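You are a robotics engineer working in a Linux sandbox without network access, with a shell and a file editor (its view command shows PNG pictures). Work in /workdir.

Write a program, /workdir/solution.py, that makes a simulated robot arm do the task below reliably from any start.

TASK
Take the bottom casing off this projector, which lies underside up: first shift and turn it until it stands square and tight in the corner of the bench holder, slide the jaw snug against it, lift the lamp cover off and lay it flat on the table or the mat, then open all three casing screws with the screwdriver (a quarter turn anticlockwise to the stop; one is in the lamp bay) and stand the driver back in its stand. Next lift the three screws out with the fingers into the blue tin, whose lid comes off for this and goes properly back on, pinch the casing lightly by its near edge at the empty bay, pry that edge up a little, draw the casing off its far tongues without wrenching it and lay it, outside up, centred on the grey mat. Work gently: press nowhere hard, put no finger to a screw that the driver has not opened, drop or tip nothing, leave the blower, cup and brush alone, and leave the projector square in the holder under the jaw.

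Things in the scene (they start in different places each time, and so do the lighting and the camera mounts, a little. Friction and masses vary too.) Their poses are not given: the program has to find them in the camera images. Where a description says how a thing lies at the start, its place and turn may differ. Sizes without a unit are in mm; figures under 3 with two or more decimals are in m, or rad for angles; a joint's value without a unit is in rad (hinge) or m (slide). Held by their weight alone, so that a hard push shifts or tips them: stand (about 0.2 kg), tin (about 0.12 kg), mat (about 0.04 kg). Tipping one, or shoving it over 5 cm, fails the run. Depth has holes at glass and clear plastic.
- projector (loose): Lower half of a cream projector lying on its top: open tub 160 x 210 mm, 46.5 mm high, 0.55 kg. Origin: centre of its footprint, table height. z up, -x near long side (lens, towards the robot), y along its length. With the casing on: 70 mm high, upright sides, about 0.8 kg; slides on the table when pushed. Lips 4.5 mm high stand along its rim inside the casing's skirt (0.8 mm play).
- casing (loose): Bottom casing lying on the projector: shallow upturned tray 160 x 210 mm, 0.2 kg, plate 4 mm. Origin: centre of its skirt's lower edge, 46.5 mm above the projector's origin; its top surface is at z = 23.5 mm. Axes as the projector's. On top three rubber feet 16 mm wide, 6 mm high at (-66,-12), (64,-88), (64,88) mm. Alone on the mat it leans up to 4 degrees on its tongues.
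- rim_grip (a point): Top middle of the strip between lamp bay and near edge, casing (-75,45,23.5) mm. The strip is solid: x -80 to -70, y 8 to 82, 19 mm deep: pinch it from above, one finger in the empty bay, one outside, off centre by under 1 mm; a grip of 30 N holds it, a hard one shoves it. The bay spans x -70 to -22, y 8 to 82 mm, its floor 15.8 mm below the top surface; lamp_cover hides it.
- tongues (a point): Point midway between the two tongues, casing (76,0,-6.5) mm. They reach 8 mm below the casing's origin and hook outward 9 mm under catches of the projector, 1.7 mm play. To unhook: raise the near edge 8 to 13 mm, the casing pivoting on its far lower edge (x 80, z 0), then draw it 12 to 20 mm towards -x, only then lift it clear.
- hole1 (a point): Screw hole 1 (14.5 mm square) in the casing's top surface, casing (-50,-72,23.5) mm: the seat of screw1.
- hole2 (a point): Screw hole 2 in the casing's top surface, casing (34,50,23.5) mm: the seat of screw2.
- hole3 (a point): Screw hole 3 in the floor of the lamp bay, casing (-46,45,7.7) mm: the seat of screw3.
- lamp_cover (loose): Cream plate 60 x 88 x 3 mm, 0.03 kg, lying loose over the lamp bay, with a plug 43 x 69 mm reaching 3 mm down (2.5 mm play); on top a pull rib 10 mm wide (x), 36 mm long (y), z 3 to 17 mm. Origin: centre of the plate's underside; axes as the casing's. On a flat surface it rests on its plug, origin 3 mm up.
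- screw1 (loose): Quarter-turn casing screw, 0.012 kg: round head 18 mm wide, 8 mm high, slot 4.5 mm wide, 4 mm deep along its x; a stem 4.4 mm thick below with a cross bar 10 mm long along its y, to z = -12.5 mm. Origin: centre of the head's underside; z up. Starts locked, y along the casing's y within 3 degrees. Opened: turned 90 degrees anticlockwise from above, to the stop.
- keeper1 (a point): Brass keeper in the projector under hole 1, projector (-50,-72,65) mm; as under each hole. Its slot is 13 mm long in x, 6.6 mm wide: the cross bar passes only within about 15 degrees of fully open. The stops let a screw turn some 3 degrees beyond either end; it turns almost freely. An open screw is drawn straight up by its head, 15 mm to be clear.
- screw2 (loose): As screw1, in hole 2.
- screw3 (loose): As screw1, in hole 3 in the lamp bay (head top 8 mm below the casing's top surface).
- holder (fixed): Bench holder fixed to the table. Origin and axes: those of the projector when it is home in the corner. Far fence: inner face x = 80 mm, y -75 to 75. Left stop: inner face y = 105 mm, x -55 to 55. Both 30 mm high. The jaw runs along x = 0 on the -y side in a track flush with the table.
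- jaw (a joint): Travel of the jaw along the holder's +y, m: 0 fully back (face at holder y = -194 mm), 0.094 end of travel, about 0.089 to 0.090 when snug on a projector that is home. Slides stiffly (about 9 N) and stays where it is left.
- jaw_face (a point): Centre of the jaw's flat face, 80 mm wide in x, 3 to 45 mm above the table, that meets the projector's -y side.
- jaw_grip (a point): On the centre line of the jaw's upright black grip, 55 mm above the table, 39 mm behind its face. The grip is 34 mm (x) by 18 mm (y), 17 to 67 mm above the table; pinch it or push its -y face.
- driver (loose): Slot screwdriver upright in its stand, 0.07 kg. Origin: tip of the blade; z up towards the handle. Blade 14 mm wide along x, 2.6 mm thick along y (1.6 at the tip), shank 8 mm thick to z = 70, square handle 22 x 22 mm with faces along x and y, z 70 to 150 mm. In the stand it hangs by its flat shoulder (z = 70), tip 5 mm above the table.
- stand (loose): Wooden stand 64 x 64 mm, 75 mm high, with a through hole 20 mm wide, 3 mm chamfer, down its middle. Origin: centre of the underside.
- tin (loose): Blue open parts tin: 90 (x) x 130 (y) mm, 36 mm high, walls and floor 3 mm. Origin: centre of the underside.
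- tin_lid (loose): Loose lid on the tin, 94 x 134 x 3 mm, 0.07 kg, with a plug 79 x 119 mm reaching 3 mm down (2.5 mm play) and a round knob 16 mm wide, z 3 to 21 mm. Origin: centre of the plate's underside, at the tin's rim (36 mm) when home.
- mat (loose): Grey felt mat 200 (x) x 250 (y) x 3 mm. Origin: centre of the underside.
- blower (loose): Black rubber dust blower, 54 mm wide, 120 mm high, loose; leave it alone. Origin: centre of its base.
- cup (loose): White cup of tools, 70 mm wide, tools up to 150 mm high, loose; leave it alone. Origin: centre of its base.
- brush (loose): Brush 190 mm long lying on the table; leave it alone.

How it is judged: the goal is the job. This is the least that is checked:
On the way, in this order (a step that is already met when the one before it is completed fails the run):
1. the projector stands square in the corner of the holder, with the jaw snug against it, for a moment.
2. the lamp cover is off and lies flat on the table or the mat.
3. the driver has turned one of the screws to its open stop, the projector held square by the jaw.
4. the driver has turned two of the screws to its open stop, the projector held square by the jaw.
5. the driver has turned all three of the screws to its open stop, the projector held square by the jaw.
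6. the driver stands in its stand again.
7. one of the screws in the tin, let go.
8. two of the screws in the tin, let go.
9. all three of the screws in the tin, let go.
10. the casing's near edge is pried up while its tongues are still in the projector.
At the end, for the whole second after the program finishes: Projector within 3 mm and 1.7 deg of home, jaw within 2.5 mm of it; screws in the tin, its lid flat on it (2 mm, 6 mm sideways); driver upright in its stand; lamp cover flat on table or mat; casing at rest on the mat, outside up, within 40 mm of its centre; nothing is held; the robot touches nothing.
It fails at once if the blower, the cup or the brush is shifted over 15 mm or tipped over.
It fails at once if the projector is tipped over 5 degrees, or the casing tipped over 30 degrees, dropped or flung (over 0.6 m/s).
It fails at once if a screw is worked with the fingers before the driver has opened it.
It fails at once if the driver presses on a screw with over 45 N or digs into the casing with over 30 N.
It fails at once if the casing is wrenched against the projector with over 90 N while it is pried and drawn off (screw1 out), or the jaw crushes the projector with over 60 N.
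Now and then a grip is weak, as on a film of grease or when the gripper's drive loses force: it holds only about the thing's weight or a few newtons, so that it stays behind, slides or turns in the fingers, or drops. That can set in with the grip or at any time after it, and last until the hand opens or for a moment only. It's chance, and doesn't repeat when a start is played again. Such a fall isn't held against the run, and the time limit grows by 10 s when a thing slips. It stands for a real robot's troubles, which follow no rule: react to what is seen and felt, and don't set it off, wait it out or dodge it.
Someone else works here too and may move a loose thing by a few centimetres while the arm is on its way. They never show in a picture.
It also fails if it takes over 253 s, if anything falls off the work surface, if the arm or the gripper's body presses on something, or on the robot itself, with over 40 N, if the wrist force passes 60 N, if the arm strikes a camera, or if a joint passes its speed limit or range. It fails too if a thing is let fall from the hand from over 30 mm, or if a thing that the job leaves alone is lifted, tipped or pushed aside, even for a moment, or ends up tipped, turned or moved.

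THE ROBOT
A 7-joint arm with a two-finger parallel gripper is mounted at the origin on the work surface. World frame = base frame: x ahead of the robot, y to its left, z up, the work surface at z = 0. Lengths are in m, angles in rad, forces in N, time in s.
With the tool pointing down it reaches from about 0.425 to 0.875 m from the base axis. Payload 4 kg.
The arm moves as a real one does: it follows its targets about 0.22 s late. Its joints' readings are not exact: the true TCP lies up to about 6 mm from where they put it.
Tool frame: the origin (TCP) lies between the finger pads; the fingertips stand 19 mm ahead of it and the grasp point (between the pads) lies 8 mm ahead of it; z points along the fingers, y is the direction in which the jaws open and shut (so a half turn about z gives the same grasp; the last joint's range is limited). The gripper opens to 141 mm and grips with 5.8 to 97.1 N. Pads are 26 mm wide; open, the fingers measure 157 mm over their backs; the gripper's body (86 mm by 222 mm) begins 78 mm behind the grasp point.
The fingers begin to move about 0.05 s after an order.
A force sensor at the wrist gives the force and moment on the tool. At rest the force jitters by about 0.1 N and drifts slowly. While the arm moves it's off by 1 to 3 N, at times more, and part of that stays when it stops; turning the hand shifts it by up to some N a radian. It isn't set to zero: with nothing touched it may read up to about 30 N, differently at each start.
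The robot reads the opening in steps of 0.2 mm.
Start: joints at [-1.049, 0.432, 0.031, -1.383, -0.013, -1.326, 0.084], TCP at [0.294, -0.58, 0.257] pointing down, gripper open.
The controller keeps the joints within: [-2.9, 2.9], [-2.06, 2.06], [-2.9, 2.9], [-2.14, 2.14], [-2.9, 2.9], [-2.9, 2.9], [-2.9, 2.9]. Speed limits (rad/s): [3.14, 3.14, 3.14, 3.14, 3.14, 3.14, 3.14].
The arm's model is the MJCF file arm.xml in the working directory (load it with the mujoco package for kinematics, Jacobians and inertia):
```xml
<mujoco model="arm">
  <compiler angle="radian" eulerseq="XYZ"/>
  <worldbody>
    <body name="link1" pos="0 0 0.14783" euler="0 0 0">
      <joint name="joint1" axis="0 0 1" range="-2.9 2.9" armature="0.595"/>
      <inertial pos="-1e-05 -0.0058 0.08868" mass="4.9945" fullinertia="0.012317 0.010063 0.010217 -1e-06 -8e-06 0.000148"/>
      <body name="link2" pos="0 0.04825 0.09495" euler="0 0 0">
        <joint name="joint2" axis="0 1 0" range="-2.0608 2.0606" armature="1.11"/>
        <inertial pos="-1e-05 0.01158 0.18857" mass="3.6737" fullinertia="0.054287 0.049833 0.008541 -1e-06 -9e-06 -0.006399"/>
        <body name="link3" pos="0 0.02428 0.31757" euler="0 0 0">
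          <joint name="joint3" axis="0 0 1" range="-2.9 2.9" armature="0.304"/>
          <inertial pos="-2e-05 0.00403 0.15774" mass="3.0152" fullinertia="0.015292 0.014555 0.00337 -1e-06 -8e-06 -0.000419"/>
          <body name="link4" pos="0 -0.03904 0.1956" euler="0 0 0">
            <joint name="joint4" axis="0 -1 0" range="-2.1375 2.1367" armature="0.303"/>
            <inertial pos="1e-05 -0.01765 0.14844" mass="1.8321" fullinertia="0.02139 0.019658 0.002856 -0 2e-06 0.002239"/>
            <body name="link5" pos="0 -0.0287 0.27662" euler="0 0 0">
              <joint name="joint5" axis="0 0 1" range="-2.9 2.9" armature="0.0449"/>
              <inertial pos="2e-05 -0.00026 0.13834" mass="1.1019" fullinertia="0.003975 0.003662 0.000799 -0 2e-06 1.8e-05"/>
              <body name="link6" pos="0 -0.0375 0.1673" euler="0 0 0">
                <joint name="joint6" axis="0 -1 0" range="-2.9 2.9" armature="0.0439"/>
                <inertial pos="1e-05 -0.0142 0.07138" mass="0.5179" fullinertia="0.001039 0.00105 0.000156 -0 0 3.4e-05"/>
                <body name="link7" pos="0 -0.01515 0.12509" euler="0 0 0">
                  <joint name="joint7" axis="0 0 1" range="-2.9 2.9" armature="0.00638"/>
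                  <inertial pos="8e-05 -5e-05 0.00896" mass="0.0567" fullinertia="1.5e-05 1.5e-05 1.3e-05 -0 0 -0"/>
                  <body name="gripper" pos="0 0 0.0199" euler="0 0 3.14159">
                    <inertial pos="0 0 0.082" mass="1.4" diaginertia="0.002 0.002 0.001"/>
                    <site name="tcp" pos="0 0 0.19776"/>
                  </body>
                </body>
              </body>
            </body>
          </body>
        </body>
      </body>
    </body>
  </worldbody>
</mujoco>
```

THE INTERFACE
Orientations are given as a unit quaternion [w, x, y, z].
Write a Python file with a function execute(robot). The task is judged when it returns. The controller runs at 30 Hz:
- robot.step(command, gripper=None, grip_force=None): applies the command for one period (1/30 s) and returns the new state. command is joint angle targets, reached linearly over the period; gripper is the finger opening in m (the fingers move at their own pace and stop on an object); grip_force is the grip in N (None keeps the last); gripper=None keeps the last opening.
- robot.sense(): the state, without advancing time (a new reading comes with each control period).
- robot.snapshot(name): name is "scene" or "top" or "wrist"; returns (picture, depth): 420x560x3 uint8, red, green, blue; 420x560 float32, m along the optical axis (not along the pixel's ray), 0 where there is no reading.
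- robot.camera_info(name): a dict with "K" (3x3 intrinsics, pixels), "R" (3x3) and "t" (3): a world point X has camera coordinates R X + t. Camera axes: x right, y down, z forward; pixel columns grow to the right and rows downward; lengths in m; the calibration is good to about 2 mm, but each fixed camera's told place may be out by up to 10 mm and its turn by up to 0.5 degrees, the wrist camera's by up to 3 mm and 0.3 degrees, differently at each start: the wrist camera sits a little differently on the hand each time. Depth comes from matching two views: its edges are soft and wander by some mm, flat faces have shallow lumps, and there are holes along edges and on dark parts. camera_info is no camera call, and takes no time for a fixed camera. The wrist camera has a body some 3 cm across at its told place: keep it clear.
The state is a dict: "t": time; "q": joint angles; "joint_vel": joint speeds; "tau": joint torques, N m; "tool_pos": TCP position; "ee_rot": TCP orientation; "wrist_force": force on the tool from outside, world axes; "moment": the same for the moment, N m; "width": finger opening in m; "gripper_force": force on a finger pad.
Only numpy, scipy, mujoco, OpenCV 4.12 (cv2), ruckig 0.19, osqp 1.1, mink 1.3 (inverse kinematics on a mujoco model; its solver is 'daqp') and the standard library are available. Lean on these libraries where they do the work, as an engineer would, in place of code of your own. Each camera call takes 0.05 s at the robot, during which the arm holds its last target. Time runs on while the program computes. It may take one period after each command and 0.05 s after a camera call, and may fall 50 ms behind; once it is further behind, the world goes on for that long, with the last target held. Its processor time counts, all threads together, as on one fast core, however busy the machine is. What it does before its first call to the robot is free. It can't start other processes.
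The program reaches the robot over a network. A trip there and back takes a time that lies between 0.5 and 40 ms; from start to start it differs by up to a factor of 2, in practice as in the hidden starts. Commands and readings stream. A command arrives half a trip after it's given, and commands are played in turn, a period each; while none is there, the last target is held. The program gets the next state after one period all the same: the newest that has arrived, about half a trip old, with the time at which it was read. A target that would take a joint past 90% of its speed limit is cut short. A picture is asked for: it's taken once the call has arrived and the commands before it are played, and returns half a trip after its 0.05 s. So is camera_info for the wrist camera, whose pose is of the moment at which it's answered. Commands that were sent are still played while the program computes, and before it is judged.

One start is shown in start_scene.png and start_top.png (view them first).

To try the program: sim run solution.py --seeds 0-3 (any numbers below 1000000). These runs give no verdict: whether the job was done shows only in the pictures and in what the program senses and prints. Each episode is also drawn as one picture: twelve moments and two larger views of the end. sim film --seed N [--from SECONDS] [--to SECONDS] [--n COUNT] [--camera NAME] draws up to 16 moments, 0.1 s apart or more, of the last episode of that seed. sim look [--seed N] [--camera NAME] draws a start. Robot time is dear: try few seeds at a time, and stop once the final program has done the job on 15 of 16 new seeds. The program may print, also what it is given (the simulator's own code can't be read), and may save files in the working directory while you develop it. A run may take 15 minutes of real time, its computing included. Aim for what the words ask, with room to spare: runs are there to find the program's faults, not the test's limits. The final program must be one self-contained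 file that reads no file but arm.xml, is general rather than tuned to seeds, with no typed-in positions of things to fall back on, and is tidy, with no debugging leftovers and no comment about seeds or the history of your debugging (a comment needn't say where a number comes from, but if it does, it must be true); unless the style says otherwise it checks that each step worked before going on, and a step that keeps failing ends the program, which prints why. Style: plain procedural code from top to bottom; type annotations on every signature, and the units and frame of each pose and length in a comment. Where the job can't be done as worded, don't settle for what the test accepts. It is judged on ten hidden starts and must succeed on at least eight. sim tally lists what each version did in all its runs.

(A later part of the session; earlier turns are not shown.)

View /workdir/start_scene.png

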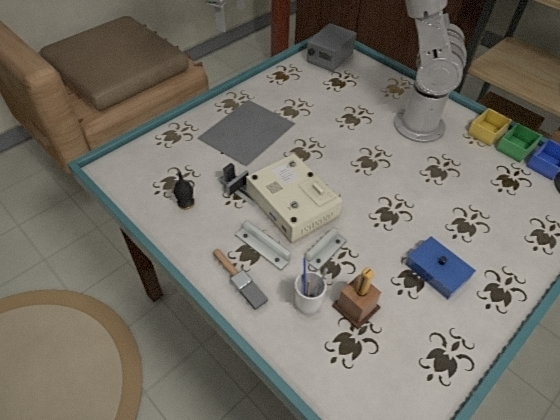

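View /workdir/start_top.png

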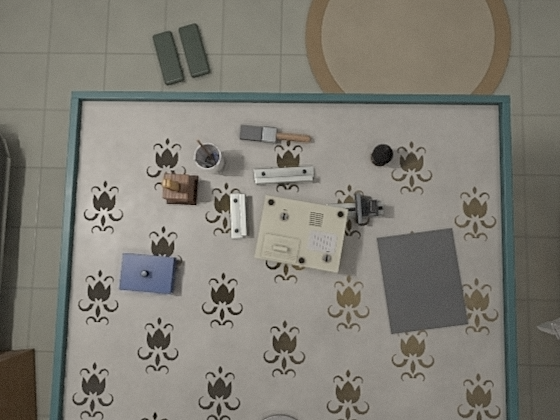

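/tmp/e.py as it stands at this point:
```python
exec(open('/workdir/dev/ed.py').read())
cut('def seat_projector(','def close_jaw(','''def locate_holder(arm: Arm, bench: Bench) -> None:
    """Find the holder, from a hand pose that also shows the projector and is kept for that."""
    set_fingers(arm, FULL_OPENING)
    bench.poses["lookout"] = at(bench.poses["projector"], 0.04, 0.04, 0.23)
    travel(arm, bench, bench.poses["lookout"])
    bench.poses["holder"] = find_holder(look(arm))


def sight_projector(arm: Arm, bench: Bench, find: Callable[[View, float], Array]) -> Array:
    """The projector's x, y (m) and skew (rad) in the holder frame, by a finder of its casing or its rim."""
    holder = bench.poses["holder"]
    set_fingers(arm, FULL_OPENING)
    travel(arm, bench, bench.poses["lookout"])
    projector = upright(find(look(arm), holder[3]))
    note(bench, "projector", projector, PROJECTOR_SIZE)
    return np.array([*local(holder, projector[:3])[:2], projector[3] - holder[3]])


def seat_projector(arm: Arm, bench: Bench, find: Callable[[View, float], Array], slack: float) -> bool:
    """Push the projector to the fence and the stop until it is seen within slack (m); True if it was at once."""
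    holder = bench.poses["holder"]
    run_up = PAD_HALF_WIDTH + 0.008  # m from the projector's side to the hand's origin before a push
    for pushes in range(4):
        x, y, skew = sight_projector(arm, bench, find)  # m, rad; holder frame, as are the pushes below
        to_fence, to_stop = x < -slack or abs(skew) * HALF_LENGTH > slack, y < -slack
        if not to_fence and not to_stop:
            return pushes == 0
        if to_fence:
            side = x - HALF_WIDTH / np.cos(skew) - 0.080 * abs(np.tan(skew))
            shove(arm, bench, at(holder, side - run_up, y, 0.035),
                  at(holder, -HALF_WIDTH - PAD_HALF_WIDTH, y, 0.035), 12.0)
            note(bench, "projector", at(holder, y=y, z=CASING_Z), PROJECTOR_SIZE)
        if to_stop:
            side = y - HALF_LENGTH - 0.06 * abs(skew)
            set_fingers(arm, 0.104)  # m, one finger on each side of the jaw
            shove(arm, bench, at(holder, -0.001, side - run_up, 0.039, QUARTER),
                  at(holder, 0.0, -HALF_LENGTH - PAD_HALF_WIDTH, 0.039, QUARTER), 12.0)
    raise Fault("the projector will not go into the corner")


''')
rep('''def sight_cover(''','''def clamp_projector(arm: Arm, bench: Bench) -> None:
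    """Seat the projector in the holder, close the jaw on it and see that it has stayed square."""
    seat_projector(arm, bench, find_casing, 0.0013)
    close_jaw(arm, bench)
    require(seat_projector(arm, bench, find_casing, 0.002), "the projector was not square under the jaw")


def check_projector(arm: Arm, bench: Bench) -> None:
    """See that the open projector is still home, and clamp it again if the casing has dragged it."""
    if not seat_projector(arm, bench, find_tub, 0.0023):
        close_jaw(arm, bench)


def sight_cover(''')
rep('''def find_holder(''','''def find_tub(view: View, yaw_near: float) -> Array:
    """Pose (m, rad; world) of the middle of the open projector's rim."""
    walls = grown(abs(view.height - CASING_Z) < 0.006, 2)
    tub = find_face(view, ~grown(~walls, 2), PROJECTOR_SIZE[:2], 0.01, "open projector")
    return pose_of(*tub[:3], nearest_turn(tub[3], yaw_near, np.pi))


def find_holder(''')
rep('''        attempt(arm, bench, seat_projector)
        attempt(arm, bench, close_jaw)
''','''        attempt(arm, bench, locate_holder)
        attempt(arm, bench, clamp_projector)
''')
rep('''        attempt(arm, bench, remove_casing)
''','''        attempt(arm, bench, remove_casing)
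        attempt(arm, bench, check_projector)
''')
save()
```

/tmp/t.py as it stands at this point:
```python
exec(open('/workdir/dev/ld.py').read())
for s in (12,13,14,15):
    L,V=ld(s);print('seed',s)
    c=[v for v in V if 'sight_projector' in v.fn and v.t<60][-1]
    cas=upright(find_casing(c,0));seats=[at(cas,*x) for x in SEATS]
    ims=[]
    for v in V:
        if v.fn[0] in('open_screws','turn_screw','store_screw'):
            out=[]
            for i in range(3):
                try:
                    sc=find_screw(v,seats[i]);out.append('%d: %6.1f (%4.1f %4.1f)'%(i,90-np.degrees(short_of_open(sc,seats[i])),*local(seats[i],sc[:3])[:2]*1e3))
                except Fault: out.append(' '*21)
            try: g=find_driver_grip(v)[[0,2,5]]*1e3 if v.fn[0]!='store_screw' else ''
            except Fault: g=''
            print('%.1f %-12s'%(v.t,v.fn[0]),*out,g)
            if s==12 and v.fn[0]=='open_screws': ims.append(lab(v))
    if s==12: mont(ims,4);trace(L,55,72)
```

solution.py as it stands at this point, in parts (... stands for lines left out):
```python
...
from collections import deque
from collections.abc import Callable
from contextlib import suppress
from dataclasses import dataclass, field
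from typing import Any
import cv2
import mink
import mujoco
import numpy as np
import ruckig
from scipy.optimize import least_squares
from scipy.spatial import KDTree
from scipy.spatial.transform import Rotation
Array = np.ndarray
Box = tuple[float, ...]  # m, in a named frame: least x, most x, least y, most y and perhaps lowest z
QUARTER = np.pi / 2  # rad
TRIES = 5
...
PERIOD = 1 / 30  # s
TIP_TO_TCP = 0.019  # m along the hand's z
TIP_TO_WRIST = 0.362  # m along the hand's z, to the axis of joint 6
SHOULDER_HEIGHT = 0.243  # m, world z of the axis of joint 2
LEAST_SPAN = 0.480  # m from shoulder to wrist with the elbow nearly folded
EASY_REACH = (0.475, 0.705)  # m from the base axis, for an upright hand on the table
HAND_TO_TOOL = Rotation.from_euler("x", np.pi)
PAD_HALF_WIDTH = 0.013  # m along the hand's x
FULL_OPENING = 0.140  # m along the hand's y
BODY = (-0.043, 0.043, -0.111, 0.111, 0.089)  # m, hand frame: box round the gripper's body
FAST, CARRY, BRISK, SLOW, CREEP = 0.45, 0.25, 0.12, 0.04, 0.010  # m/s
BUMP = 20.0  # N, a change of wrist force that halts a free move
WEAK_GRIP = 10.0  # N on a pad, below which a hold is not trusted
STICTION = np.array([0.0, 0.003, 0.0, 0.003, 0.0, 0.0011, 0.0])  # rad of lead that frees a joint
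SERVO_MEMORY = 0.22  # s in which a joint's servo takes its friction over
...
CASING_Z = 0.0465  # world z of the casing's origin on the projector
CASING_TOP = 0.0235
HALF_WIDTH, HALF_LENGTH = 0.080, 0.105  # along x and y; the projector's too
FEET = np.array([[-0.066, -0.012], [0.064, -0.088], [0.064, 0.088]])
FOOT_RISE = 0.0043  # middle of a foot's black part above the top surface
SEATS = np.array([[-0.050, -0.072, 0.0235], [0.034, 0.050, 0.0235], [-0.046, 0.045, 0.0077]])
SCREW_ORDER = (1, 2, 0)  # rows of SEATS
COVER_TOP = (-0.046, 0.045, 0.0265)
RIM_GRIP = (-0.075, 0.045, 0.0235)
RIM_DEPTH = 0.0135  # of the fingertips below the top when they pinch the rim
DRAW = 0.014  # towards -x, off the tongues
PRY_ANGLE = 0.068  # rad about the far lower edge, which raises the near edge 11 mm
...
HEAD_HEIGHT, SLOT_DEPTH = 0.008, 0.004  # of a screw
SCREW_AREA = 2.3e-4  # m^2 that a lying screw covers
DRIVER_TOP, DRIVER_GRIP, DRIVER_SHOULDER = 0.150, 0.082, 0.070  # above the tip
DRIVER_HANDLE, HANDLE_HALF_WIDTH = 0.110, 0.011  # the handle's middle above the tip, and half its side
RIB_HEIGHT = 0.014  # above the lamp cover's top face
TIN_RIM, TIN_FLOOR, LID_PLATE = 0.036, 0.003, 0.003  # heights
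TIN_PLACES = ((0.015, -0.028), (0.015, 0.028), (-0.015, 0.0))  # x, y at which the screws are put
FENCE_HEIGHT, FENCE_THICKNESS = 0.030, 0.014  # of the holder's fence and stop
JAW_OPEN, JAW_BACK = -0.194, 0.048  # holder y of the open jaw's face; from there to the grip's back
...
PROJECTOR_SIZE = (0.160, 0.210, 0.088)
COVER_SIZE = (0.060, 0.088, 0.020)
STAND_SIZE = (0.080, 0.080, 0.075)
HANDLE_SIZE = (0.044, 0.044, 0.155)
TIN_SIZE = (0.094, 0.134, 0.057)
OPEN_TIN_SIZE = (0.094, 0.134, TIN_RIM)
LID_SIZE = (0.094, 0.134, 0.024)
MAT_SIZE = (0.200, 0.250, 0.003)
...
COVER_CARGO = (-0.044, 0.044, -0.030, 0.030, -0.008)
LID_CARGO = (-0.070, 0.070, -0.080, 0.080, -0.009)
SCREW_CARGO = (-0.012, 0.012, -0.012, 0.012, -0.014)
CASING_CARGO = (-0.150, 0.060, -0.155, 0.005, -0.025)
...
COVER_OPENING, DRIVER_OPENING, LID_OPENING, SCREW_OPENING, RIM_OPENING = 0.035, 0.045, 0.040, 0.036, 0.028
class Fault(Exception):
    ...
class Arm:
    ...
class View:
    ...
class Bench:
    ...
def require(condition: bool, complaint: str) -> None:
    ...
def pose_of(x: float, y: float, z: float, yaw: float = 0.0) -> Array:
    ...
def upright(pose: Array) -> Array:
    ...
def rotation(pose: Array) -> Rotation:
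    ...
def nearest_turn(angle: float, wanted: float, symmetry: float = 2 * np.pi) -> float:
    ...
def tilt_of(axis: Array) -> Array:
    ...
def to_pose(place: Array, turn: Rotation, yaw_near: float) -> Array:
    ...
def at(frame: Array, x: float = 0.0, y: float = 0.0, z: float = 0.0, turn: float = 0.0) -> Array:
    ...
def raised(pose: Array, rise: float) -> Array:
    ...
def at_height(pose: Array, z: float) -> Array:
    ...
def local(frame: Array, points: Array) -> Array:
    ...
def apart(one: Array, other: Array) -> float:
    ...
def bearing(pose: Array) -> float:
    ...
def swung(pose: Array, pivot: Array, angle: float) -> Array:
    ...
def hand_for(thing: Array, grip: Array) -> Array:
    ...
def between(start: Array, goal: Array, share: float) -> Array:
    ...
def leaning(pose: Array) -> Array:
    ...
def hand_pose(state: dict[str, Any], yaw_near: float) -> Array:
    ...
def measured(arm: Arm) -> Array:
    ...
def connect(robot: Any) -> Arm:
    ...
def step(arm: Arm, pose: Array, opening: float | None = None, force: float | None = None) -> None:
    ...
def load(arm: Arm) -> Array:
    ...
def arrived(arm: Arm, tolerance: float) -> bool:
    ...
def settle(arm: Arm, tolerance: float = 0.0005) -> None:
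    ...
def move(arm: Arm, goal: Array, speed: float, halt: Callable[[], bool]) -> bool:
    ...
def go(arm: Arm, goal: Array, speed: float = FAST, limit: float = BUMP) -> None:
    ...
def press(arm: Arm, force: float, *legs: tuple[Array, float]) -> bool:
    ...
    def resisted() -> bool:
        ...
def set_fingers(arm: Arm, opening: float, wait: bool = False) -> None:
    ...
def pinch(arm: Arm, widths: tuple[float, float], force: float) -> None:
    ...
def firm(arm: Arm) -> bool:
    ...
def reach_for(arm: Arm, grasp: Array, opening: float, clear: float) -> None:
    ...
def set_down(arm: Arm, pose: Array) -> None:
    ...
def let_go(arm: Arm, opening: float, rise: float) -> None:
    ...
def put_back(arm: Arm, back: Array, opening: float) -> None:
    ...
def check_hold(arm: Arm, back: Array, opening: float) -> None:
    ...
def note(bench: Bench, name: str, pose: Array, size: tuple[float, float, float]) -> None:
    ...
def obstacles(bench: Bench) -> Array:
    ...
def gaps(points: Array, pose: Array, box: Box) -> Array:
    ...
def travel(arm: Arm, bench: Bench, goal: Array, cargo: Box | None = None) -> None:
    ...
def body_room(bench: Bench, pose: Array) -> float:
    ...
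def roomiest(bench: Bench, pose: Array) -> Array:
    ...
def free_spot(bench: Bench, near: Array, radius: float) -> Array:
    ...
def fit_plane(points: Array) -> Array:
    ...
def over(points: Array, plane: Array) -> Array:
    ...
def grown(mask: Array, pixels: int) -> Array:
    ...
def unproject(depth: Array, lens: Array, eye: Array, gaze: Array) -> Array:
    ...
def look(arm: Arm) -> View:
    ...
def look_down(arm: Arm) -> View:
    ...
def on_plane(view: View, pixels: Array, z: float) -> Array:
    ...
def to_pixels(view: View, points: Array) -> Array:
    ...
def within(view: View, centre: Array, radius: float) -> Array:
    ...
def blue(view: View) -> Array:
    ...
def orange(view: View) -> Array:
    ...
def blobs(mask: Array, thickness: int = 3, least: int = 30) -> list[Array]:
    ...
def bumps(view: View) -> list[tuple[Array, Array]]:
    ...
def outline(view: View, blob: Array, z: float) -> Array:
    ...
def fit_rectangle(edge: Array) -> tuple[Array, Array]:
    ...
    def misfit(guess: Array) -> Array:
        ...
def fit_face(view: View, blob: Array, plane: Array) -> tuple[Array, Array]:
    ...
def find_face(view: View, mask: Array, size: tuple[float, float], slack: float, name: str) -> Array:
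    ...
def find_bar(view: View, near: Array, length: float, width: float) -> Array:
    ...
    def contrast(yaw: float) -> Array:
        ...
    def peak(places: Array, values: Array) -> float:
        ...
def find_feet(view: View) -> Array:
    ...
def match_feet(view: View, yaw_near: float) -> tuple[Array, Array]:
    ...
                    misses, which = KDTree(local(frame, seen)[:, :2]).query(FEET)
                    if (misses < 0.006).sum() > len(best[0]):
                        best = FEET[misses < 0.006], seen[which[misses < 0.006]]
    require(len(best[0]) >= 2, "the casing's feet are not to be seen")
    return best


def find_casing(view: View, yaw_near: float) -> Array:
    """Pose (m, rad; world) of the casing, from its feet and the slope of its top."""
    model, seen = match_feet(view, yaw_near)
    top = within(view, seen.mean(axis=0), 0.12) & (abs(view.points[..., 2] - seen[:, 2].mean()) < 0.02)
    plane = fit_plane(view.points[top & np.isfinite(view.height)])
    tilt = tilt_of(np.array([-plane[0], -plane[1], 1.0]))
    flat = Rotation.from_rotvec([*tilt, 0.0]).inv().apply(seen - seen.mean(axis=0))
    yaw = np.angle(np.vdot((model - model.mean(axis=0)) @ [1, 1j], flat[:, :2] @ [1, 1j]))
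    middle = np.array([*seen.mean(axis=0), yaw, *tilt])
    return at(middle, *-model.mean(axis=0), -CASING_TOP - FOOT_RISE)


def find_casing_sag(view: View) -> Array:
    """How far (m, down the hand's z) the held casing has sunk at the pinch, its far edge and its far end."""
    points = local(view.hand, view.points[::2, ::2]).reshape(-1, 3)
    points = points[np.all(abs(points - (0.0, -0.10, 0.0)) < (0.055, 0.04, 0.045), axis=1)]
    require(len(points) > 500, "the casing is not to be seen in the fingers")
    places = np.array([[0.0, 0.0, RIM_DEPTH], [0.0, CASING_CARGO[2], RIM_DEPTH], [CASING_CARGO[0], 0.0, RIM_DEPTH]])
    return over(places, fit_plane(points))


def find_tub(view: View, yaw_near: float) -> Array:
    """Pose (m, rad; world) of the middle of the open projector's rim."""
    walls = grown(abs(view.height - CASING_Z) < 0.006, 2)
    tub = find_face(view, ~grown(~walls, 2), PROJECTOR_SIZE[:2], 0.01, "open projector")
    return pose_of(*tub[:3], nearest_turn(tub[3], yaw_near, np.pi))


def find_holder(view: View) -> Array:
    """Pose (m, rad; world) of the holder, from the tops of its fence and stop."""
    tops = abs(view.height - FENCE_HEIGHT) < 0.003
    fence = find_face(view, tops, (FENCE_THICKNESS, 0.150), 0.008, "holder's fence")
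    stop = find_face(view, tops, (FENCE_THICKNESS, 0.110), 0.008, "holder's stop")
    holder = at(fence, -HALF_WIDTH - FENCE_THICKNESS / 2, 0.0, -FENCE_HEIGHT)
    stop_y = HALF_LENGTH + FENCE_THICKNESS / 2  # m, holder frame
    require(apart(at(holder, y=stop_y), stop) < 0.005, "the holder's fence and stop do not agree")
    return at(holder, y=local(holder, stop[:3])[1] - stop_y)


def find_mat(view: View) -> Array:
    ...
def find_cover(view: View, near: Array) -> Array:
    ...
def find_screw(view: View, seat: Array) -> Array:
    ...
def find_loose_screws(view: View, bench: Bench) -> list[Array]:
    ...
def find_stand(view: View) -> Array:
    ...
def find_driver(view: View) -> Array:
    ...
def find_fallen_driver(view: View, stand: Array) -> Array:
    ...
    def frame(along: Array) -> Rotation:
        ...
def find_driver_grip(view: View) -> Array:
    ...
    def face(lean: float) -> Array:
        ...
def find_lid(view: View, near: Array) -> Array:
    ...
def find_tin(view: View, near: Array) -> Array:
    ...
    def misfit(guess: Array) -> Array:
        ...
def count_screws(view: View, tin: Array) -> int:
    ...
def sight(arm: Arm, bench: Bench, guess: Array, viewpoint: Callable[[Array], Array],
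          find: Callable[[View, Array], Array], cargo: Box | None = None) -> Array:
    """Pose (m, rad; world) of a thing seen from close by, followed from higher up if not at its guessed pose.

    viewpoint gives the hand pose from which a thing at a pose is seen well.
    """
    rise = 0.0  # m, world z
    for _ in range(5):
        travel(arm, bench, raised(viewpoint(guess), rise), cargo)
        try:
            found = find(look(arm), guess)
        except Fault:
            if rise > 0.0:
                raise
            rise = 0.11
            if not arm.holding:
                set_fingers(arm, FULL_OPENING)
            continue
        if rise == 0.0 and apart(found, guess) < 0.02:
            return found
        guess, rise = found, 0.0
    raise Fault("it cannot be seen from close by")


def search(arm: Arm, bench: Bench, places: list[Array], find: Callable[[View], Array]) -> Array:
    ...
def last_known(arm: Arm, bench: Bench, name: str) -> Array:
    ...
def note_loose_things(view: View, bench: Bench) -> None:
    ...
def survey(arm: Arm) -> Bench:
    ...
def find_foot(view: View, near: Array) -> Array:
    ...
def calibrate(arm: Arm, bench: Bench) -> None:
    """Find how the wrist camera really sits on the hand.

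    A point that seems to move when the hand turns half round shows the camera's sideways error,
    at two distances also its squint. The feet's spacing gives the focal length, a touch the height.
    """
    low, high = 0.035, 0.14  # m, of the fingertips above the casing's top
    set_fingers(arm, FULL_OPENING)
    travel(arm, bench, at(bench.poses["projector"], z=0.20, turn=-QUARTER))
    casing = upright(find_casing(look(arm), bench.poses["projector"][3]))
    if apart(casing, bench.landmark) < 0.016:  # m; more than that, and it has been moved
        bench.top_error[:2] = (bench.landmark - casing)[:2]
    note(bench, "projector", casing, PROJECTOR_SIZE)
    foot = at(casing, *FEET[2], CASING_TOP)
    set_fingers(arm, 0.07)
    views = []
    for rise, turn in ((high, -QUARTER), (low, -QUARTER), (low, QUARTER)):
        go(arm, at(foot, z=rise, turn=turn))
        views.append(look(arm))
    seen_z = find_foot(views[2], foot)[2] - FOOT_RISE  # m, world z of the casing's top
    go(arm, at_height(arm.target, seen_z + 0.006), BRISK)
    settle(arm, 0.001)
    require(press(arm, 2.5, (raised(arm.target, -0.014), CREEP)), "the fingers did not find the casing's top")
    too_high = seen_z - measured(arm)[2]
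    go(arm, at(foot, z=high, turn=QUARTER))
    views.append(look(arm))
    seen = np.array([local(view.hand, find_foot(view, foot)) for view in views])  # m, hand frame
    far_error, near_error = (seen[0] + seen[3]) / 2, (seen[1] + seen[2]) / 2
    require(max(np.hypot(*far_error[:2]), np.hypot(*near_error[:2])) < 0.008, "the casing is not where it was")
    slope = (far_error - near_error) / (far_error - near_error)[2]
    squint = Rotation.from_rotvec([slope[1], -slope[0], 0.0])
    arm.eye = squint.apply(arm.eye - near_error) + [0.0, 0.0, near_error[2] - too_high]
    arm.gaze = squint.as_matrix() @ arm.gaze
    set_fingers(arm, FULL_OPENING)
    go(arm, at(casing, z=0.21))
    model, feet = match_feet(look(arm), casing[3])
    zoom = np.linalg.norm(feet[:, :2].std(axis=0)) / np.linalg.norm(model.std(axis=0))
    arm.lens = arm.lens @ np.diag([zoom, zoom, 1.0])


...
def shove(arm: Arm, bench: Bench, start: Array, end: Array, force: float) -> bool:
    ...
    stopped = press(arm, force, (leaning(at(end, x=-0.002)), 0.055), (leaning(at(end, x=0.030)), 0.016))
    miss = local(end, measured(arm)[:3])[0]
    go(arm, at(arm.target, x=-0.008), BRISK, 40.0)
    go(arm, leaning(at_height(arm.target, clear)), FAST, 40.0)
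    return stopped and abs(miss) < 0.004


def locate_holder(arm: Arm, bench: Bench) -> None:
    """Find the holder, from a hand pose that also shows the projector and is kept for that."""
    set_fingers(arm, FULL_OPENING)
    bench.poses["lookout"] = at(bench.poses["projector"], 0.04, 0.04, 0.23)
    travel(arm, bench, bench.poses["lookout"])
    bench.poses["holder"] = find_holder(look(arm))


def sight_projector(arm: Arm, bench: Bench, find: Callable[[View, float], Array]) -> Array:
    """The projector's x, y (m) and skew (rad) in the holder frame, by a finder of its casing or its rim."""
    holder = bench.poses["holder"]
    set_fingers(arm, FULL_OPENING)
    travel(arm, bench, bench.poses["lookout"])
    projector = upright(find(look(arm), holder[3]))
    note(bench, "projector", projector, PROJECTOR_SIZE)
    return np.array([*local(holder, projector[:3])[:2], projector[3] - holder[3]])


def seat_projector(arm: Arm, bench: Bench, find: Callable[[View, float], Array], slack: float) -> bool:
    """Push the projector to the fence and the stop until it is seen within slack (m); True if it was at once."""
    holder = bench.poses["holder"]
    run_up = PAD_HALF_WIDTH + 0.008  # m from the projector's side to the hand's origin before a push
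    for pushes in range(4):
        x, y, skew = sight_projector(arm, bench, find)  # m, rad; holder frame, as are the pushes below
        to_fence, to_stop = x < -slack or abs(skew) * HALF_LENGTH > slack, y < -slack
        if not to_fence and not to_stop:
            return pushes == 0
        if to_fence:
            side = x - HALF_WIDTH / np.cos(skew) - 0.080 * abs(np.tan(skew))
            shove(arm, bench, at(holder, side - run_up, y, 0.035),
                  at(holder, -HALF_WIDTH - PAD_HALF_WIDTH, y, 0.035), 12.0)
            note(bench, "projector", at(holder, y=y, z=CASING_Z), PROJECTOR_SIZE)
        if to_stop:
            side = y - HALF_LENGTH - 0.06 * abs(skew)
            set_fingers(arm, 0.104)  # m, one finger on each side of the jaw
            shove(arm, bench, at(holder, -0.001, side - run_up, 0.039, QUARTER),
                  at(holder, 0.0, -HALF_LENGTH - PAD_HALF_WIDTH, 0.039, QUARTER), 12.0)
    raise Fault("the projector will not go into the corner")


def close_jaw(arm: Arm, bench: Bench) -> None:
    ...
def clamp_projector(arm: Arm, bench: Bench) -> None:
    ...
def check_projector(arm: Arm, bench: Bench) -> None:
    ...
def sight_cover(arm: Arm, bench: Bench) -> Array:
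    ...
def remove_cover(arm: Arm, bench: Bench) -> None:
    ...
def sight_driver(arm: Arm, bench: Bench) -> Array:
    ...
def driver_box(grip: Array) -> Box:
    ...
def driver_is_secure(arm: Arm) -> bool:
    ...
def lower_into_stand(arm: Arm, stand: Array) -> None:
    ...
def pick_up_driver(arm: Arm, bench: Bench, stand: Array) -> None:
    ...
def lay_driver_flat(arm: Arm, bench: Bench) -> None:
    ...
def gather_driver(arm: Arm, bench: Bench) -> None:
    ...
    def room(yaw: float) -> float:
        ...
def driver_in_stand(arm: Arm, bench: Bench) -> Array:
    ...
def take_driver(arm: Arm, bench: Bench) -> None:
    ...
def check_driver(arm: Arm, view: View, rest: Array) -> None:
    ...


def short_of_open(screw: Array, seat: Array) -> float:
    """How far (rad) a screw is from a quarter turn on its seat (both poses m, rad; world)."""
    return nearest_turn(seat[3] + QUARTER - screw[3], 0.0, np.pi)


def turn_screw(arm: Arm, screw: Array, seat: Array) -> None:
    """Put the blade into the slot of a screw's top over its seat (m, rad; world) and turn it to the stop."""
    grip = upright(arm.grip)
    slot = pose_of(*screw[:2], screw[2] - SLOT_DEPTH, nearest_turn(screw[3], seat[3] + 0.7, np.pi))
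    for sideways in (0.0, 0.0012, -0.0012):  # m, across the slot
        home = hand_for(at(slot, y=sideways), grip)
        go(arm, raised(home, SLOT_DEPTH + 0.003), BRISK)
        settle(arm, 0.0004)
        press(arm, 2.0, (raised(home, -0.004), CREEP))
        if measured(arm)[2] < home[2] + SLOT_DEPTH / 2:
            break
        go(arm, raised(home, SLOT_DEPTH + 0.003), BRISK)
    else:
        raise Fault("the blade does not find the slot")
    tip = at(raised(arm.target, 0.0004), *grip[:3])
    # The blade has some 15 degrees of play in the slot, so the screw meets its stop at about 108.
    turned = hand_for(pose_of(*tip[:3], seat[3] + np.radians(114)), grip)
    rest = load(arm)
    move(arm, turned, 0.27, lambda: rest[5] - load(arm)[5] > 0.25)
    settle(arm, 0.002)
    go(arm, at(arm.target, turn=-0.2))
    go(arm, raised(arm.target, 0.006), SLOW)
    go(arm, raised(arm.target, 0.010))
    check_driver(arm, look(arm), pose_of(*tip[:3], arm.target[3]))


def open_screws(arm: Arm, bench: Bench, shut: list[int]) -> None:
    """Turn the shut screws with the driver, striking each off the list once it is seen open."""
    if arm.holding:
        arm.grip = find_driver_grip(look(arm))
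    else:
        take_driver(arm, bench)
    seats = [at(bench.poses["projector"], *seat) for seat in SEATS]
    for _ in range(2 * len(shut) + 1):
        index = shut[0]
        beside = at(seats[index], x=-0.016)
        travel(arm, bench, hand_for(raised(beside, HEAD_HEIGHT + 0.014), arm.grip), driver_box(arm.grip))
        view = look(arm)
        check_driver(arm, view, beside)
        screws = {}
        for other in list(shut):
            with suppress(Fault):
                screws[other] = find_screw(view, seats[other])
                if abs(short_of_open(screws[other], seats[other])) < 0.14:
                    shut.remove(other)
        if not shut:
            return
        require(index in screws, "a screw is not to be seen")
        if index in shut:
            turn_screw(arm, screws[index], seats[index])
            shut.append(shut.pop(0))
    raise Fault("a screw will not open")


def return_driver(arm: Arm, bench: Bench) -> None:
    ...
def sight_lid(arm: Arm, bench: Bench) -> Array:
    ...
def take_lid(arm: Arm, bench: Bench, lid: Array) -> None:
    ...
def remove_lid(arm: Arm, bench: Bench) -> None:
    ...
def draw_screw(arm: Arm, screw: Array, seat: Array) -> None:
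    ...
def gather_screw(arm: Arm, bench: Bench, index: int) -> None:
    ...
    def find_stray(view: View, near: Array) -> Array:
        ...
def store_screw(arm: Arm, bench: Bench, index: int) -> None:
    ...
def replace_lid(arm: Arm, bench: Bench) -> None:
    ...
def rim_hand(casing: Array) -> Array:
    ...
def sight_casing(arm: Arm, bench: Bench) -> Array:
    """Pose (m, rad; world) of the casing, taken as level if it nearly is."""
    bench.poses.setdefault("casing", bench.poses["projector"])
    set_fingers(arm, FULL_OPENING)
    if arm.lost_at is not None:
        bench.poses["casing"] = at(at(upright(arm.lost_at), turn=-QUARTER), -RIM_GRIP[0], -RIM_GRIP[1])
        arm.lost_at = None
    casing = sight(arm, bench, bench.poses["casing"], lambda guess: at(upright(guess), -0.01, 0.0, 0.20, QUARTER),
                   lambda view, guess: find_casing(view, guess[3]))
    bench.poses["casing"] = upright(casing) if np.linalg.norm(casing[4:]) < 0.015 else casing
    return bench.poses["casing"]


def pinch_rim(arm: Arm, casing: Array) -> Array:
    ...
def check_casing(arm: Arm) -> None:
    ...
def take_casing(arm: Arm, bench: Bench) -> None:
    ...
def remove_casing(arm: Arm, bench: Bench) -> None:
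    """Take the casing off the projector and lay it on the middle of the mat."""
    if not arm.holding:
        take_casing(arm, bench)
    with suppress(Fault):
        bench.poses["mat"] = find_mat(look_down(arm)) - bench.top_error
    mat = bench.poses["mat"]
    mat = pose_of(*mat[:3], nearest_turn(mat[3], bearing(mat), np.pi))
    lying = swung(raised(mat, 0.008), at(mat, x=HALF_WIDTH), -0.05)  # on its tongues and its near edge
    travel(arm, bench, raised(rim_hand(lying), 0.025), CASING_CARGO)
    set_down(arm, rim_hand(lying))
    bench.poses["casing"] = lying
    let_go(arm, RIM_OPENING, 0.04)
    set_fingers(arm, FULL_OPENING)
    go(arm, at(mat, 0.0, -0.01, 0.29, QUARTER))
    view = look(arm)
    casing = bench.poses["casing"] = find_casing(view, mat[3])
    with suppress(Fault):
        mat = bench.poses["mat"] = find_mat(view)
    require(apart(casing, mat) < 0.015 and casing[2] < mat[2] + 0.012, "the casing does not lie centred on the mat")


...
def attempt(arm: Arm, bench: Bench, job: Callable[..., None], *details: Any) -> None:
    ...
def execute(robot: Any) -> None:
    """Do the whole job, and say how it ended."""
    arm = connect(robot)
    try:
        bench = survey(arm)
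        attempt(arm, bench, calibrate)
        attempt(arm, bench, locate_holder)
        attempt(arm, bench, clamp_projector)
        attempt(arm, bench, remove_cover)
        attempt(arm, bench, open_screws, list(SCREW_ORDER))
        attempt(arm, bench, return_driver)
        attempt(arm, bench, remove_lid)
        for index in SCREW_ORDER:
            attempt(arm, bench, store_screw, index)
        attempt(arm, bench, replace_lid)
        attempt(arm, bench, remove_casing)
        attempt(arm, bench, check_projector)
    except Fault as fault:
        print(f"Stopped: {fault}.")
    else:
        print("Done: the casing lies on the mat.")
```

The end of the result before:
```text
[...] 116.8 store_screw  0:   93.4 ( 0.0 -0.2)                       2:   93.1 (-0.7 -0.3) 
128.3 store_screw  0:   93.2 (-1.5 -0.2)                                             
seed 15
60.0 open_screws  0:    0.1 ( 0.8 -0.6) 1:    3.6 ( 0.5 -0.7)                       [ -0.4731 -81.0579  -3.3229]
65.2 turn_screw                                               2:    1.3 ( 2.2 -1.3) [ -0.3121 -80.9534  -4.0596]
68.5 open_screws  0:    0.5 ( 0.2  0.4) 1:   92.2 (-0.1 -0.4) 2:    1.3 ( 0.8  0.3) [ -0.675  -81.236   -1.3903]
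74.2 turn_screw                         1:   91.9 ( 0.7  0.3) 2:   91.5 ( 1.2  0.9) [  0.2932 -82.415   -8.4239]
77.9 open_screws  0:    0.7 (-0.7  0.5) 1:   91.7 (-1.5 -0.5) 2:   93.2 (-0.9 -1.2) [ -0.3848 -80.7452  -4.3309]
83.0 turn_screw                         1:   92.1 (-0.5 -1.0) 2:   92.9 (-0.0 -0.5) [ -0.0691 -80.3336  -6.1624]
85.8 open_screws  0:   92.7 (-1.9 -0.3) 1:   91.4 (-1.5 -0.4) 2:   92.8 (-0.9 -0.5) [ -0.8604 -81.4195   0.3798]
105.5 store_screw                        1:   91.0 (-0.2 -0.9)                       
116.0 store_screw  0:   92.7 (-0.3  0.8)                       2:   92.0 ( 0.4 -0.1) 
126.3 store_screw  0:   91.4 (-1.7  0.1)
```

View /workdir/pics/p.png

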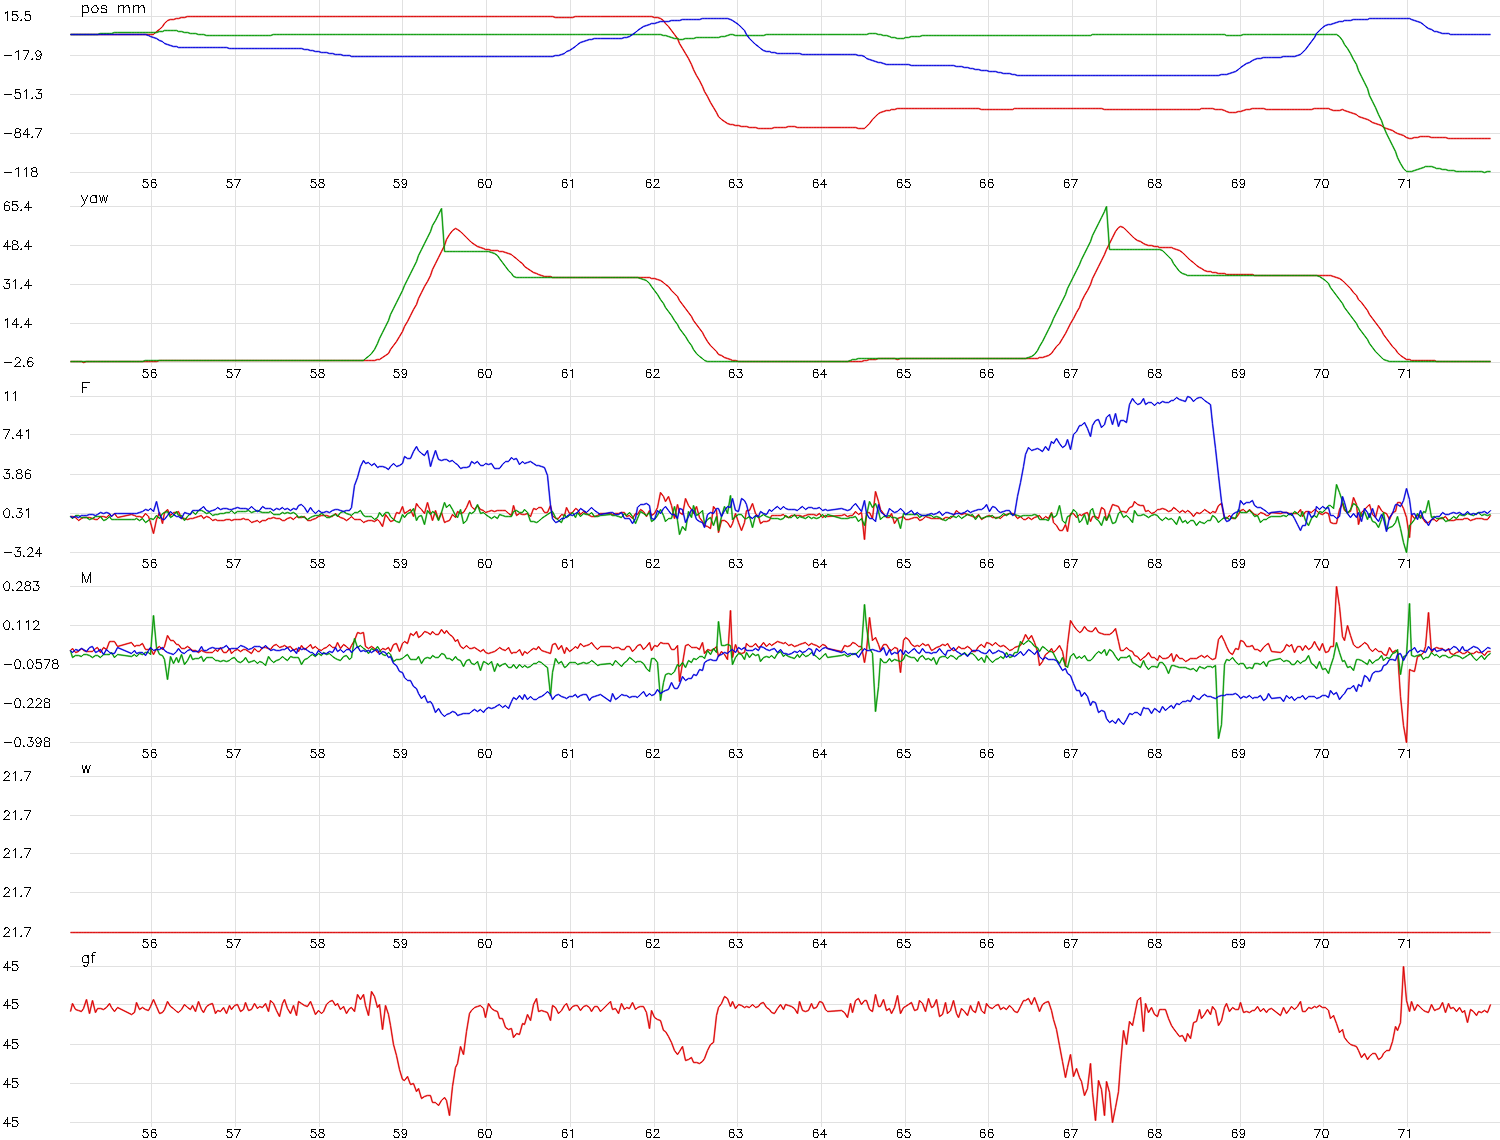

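```bash
cd /workdir && cat > /tmp/e.py <<'E'
exec(open('/workdir/dev/ed.py').read())
rep('''    rest = load(arm)
    move(arm, turned, 0.27, lambda: rest[5] - load(arm)[5] > 0.25)
''','''    # The moment's reading drifts as the hand turns, so only a sudden rise (N m) means a hard stop.
    move(arm, turned, 0.27, lambda: arm.loads[0][5] - arm.loads[-1][5] > 0.2)
''')
cut('def find_tub(','def find_holder(','''def find_tub(view: View, holder: Array) -> Array:
    """Pose of the middle of the open projector's rim, near its home in the holder (both m, rad; world)."""
    x, y, _ = np.moveaxis(local(holder, view.points), 2, 0)  # m, holder frame
    on_jaw = (abs(x) < 0.048) & (y < 0.01 - HALF_LENGTH)
    walls = (view.height > 0.040) & (abs(x) < HALF_WIDTH + 0.025) & (abs(y) < HALF_LENGTH + 0.015) & ~on_jaw
    require(len(blobs(walls)) > 0, "the open projector is not to be seen")
    hull = cv2.convexHull(cv2.findNonZero(sum(blobs(walls)).astype(np.uint8)))
    filled = cv2.fillConvexPoly(np.zeros(walls.shape, np.uint8), hull, 1) > 0
    z = np.median(view.points[walls, 2] - view.height[walls]) + CASING_Z
    tub, size = fit_rectangle(outline(view, filled, z))
    require(np.all(abs(size - PROJECTOR_SIZE[:2]) < 0.008), "the open projector is not to be seen")
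    return tub


''')
rep('Callable[[View, float], Array]','Callable[[View, Array], Array]')
rep('projector = upright(find(look(arm), holder[3]))','projector = upright(find(look(arm), holder))')
rep('''def find_casing(view: View, yaw_near: float) -> Array:
    """Pose (m, rad; world) of the casing, from its feet and the slope of its top."""
    model, seen = match_feet(view, yaw_near)''','''def find_casing(view: View, like: Array) -> Array:
    """Pose of the casing, which is turned roughly like another (both m, rad; world), from its feet and top."""
    model, seen = match_feet(view, like[3])''')
rep('find_casing(look(arm), bench.poses["projector"][3])','find_casing(look(arm), bench.poses["projector"])')
rep('''0.20, QUARTER),
                   lambda view, guess: find_casing(view, guess[3]))''','''0.20, QUARTER),
                   find_casing)''')
rep('find_casing(view, mat[3])','find_casing(view, mat)')
save()
E
python /tmp/e.py; grep -n "find_casing" solution.py; cat > /tmp/t.py <<'E'
exec(open('/workdir/dev/ld.py').read())
for s in (12,13,14,15):
    L,V=ld(s);print('seed',s)
    h=find_holder([v for v in V if v.fn[0]=='locate_holder'][0])
    for v in V:
        if v.fn[0]=='sight_projector':
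            t=time.time()
            p=(find_casing if v.t<60 else find_tub)(v,h);
            try: h2=local(h,find_holder(v)[:3])[:2]*1e3
            except Fault as e: h2=e
            print('%.1f'%v.t,local(h,p[:3])*1e3,np.degrees(p[3]-h[3]).round(2),round(time.time()-t,2),h2)
    T=[x for x in L if 'turn_screw' in x['fn'] and 'go' not in x['fn'] and 'press' not in x['fn'] and 'move' in x['fn']]
    m=np.array([x['moment'][2] for x in T]);t=np.array([x['t'] for x in T]);d=(m[:-3]-m[3:])[t[3:]-t[:-3]<0.2];print('max dM',d.max())
E
python /tmp/t.py
```

```text
719:def find_casing(view: View, like: Array) -> Array:
731:def find_casing_sag(view: View) -> Array:
1029:    casing = upright(find_casing(look(arm), bench.poses["projector"]))
1128:    seat_projector(arm, bench, find_casing, 0.0013)
1130:    require(seat_projector(arm, bench, find_casing, 0.002), "the projector was not square under the jaw")
1546:                   find_casing)
1565:    sag = abs(find_casing_sag(look(arm)))
1609:    casing = bench.poses["casing"] = find_casing(view, mat)
seed 12
14.5 [-61.8218 -32.6858  46.6916] 12.69 0.06 [ 0.0531 -0.0289]
26.6 [ 0.5097  1.4248 46.7273] -0.19 0.06 [2.198  4.0494]
35.5 [ 0.5464  1.2459 46.6319] -0.15 0.06 [2.1762 4.0686]
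185.9 [ 0.0654 -0.224  46.7422] -0.03 0.04 [0.8226 1.5302]
187.4 [ 0.0208  0.2595 46.6866] -0.23 0.04 [0.7643 1.7473]
189.0 [-0.1894  0.5646 46.6933] -0.25 0.04 [0.6531 1.517 ]
190.5 [-0.0143  0.4663 46.7026] -0.08 0.05 [0.7695 1.7639]
192.0 [ 0.108   0.4477 46.7276] -0.16 0.04 [0.8726 1.792 ]
max dM 0.07678250355669972
seed 13
14.2 [-36.0548 -35.5711  46.7386] 13.12 0.07 [-0.0906 -0.0043]
27.0 [ 0.4406  0.4184 46.7354] -0.08 0.07 the holder's stop is not to be seen
36.1 [ 0.4072  0.4093 46.7505] -0.07 0.07 [0.6301 4.3678]
168.4 [-0.3077  0.0624 46.6262] -0.04 0.05 [0.0149 1.9473]
169.9 [-0.4303  0.3453 46.5604] -0.04 0.05 [0.0109 2.048 ]
171.4 [-0.463   0.1727 46.6057] 0.03 0.04 [-0.0015  2.0295]
172.9 [-0.3358  0.4724 46.5695] -0.11 0.04 [-0.0247  1.7948]
174.4 [-0.3643  0.3699 46.6124] 0.19 0.04 [-0.0587  1.9865]
max dM 0.03432508011105223
seed 14
14.3 [-50.8821 -29.3472  46.9964] -1.15 0.06 [-0.2573  0.1708]
25.8 [ 0.0549  1.5968 46.9759] -0.09 0.06 the holder's stop is not to be seen
35.0 [ 0.0208  1.5557 46.8866] -0.07 0.05 the holder's stop is not to be seen
169.1 [-0.5044  0.6929 47.0524] -0.0 0.04 [-0.3588  2.382 ]
170.6 [-0.5261  0.5743 47.0078] 0.03 0.05 [-0.3686  2.5868]
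172.1 [-0.3151  0.6367 47.0076] -0.25 0.04 [-0.2878  2.6558]
173.6 [-0.7686  0.7652 46.9858] -0.06 0.04 [-0.2208  2.3196]
175.1 [-0.7038  0.7762 47.0478] -0.1 0.04 [-0.2429  2.3253]
max dM 0.03689198282801838
seed 15
14.1 [-64.9343 -30.8587  46.9381] -1.48 0.06 [0.032  0.0535]
26.8 [ 0.4519  1.5197 46.8555] -0.1 0.06 the holder's stop is not to be seen
35.9 [ 0.4105  1.5585 46.8229] -0.08 0.05 the holder's stop is not to be seen
163.7 [-0.3719  0.9251 46.8069] -0.02 0.04 [0.2128 2.6855]
max dM 0.02878968768282788
```

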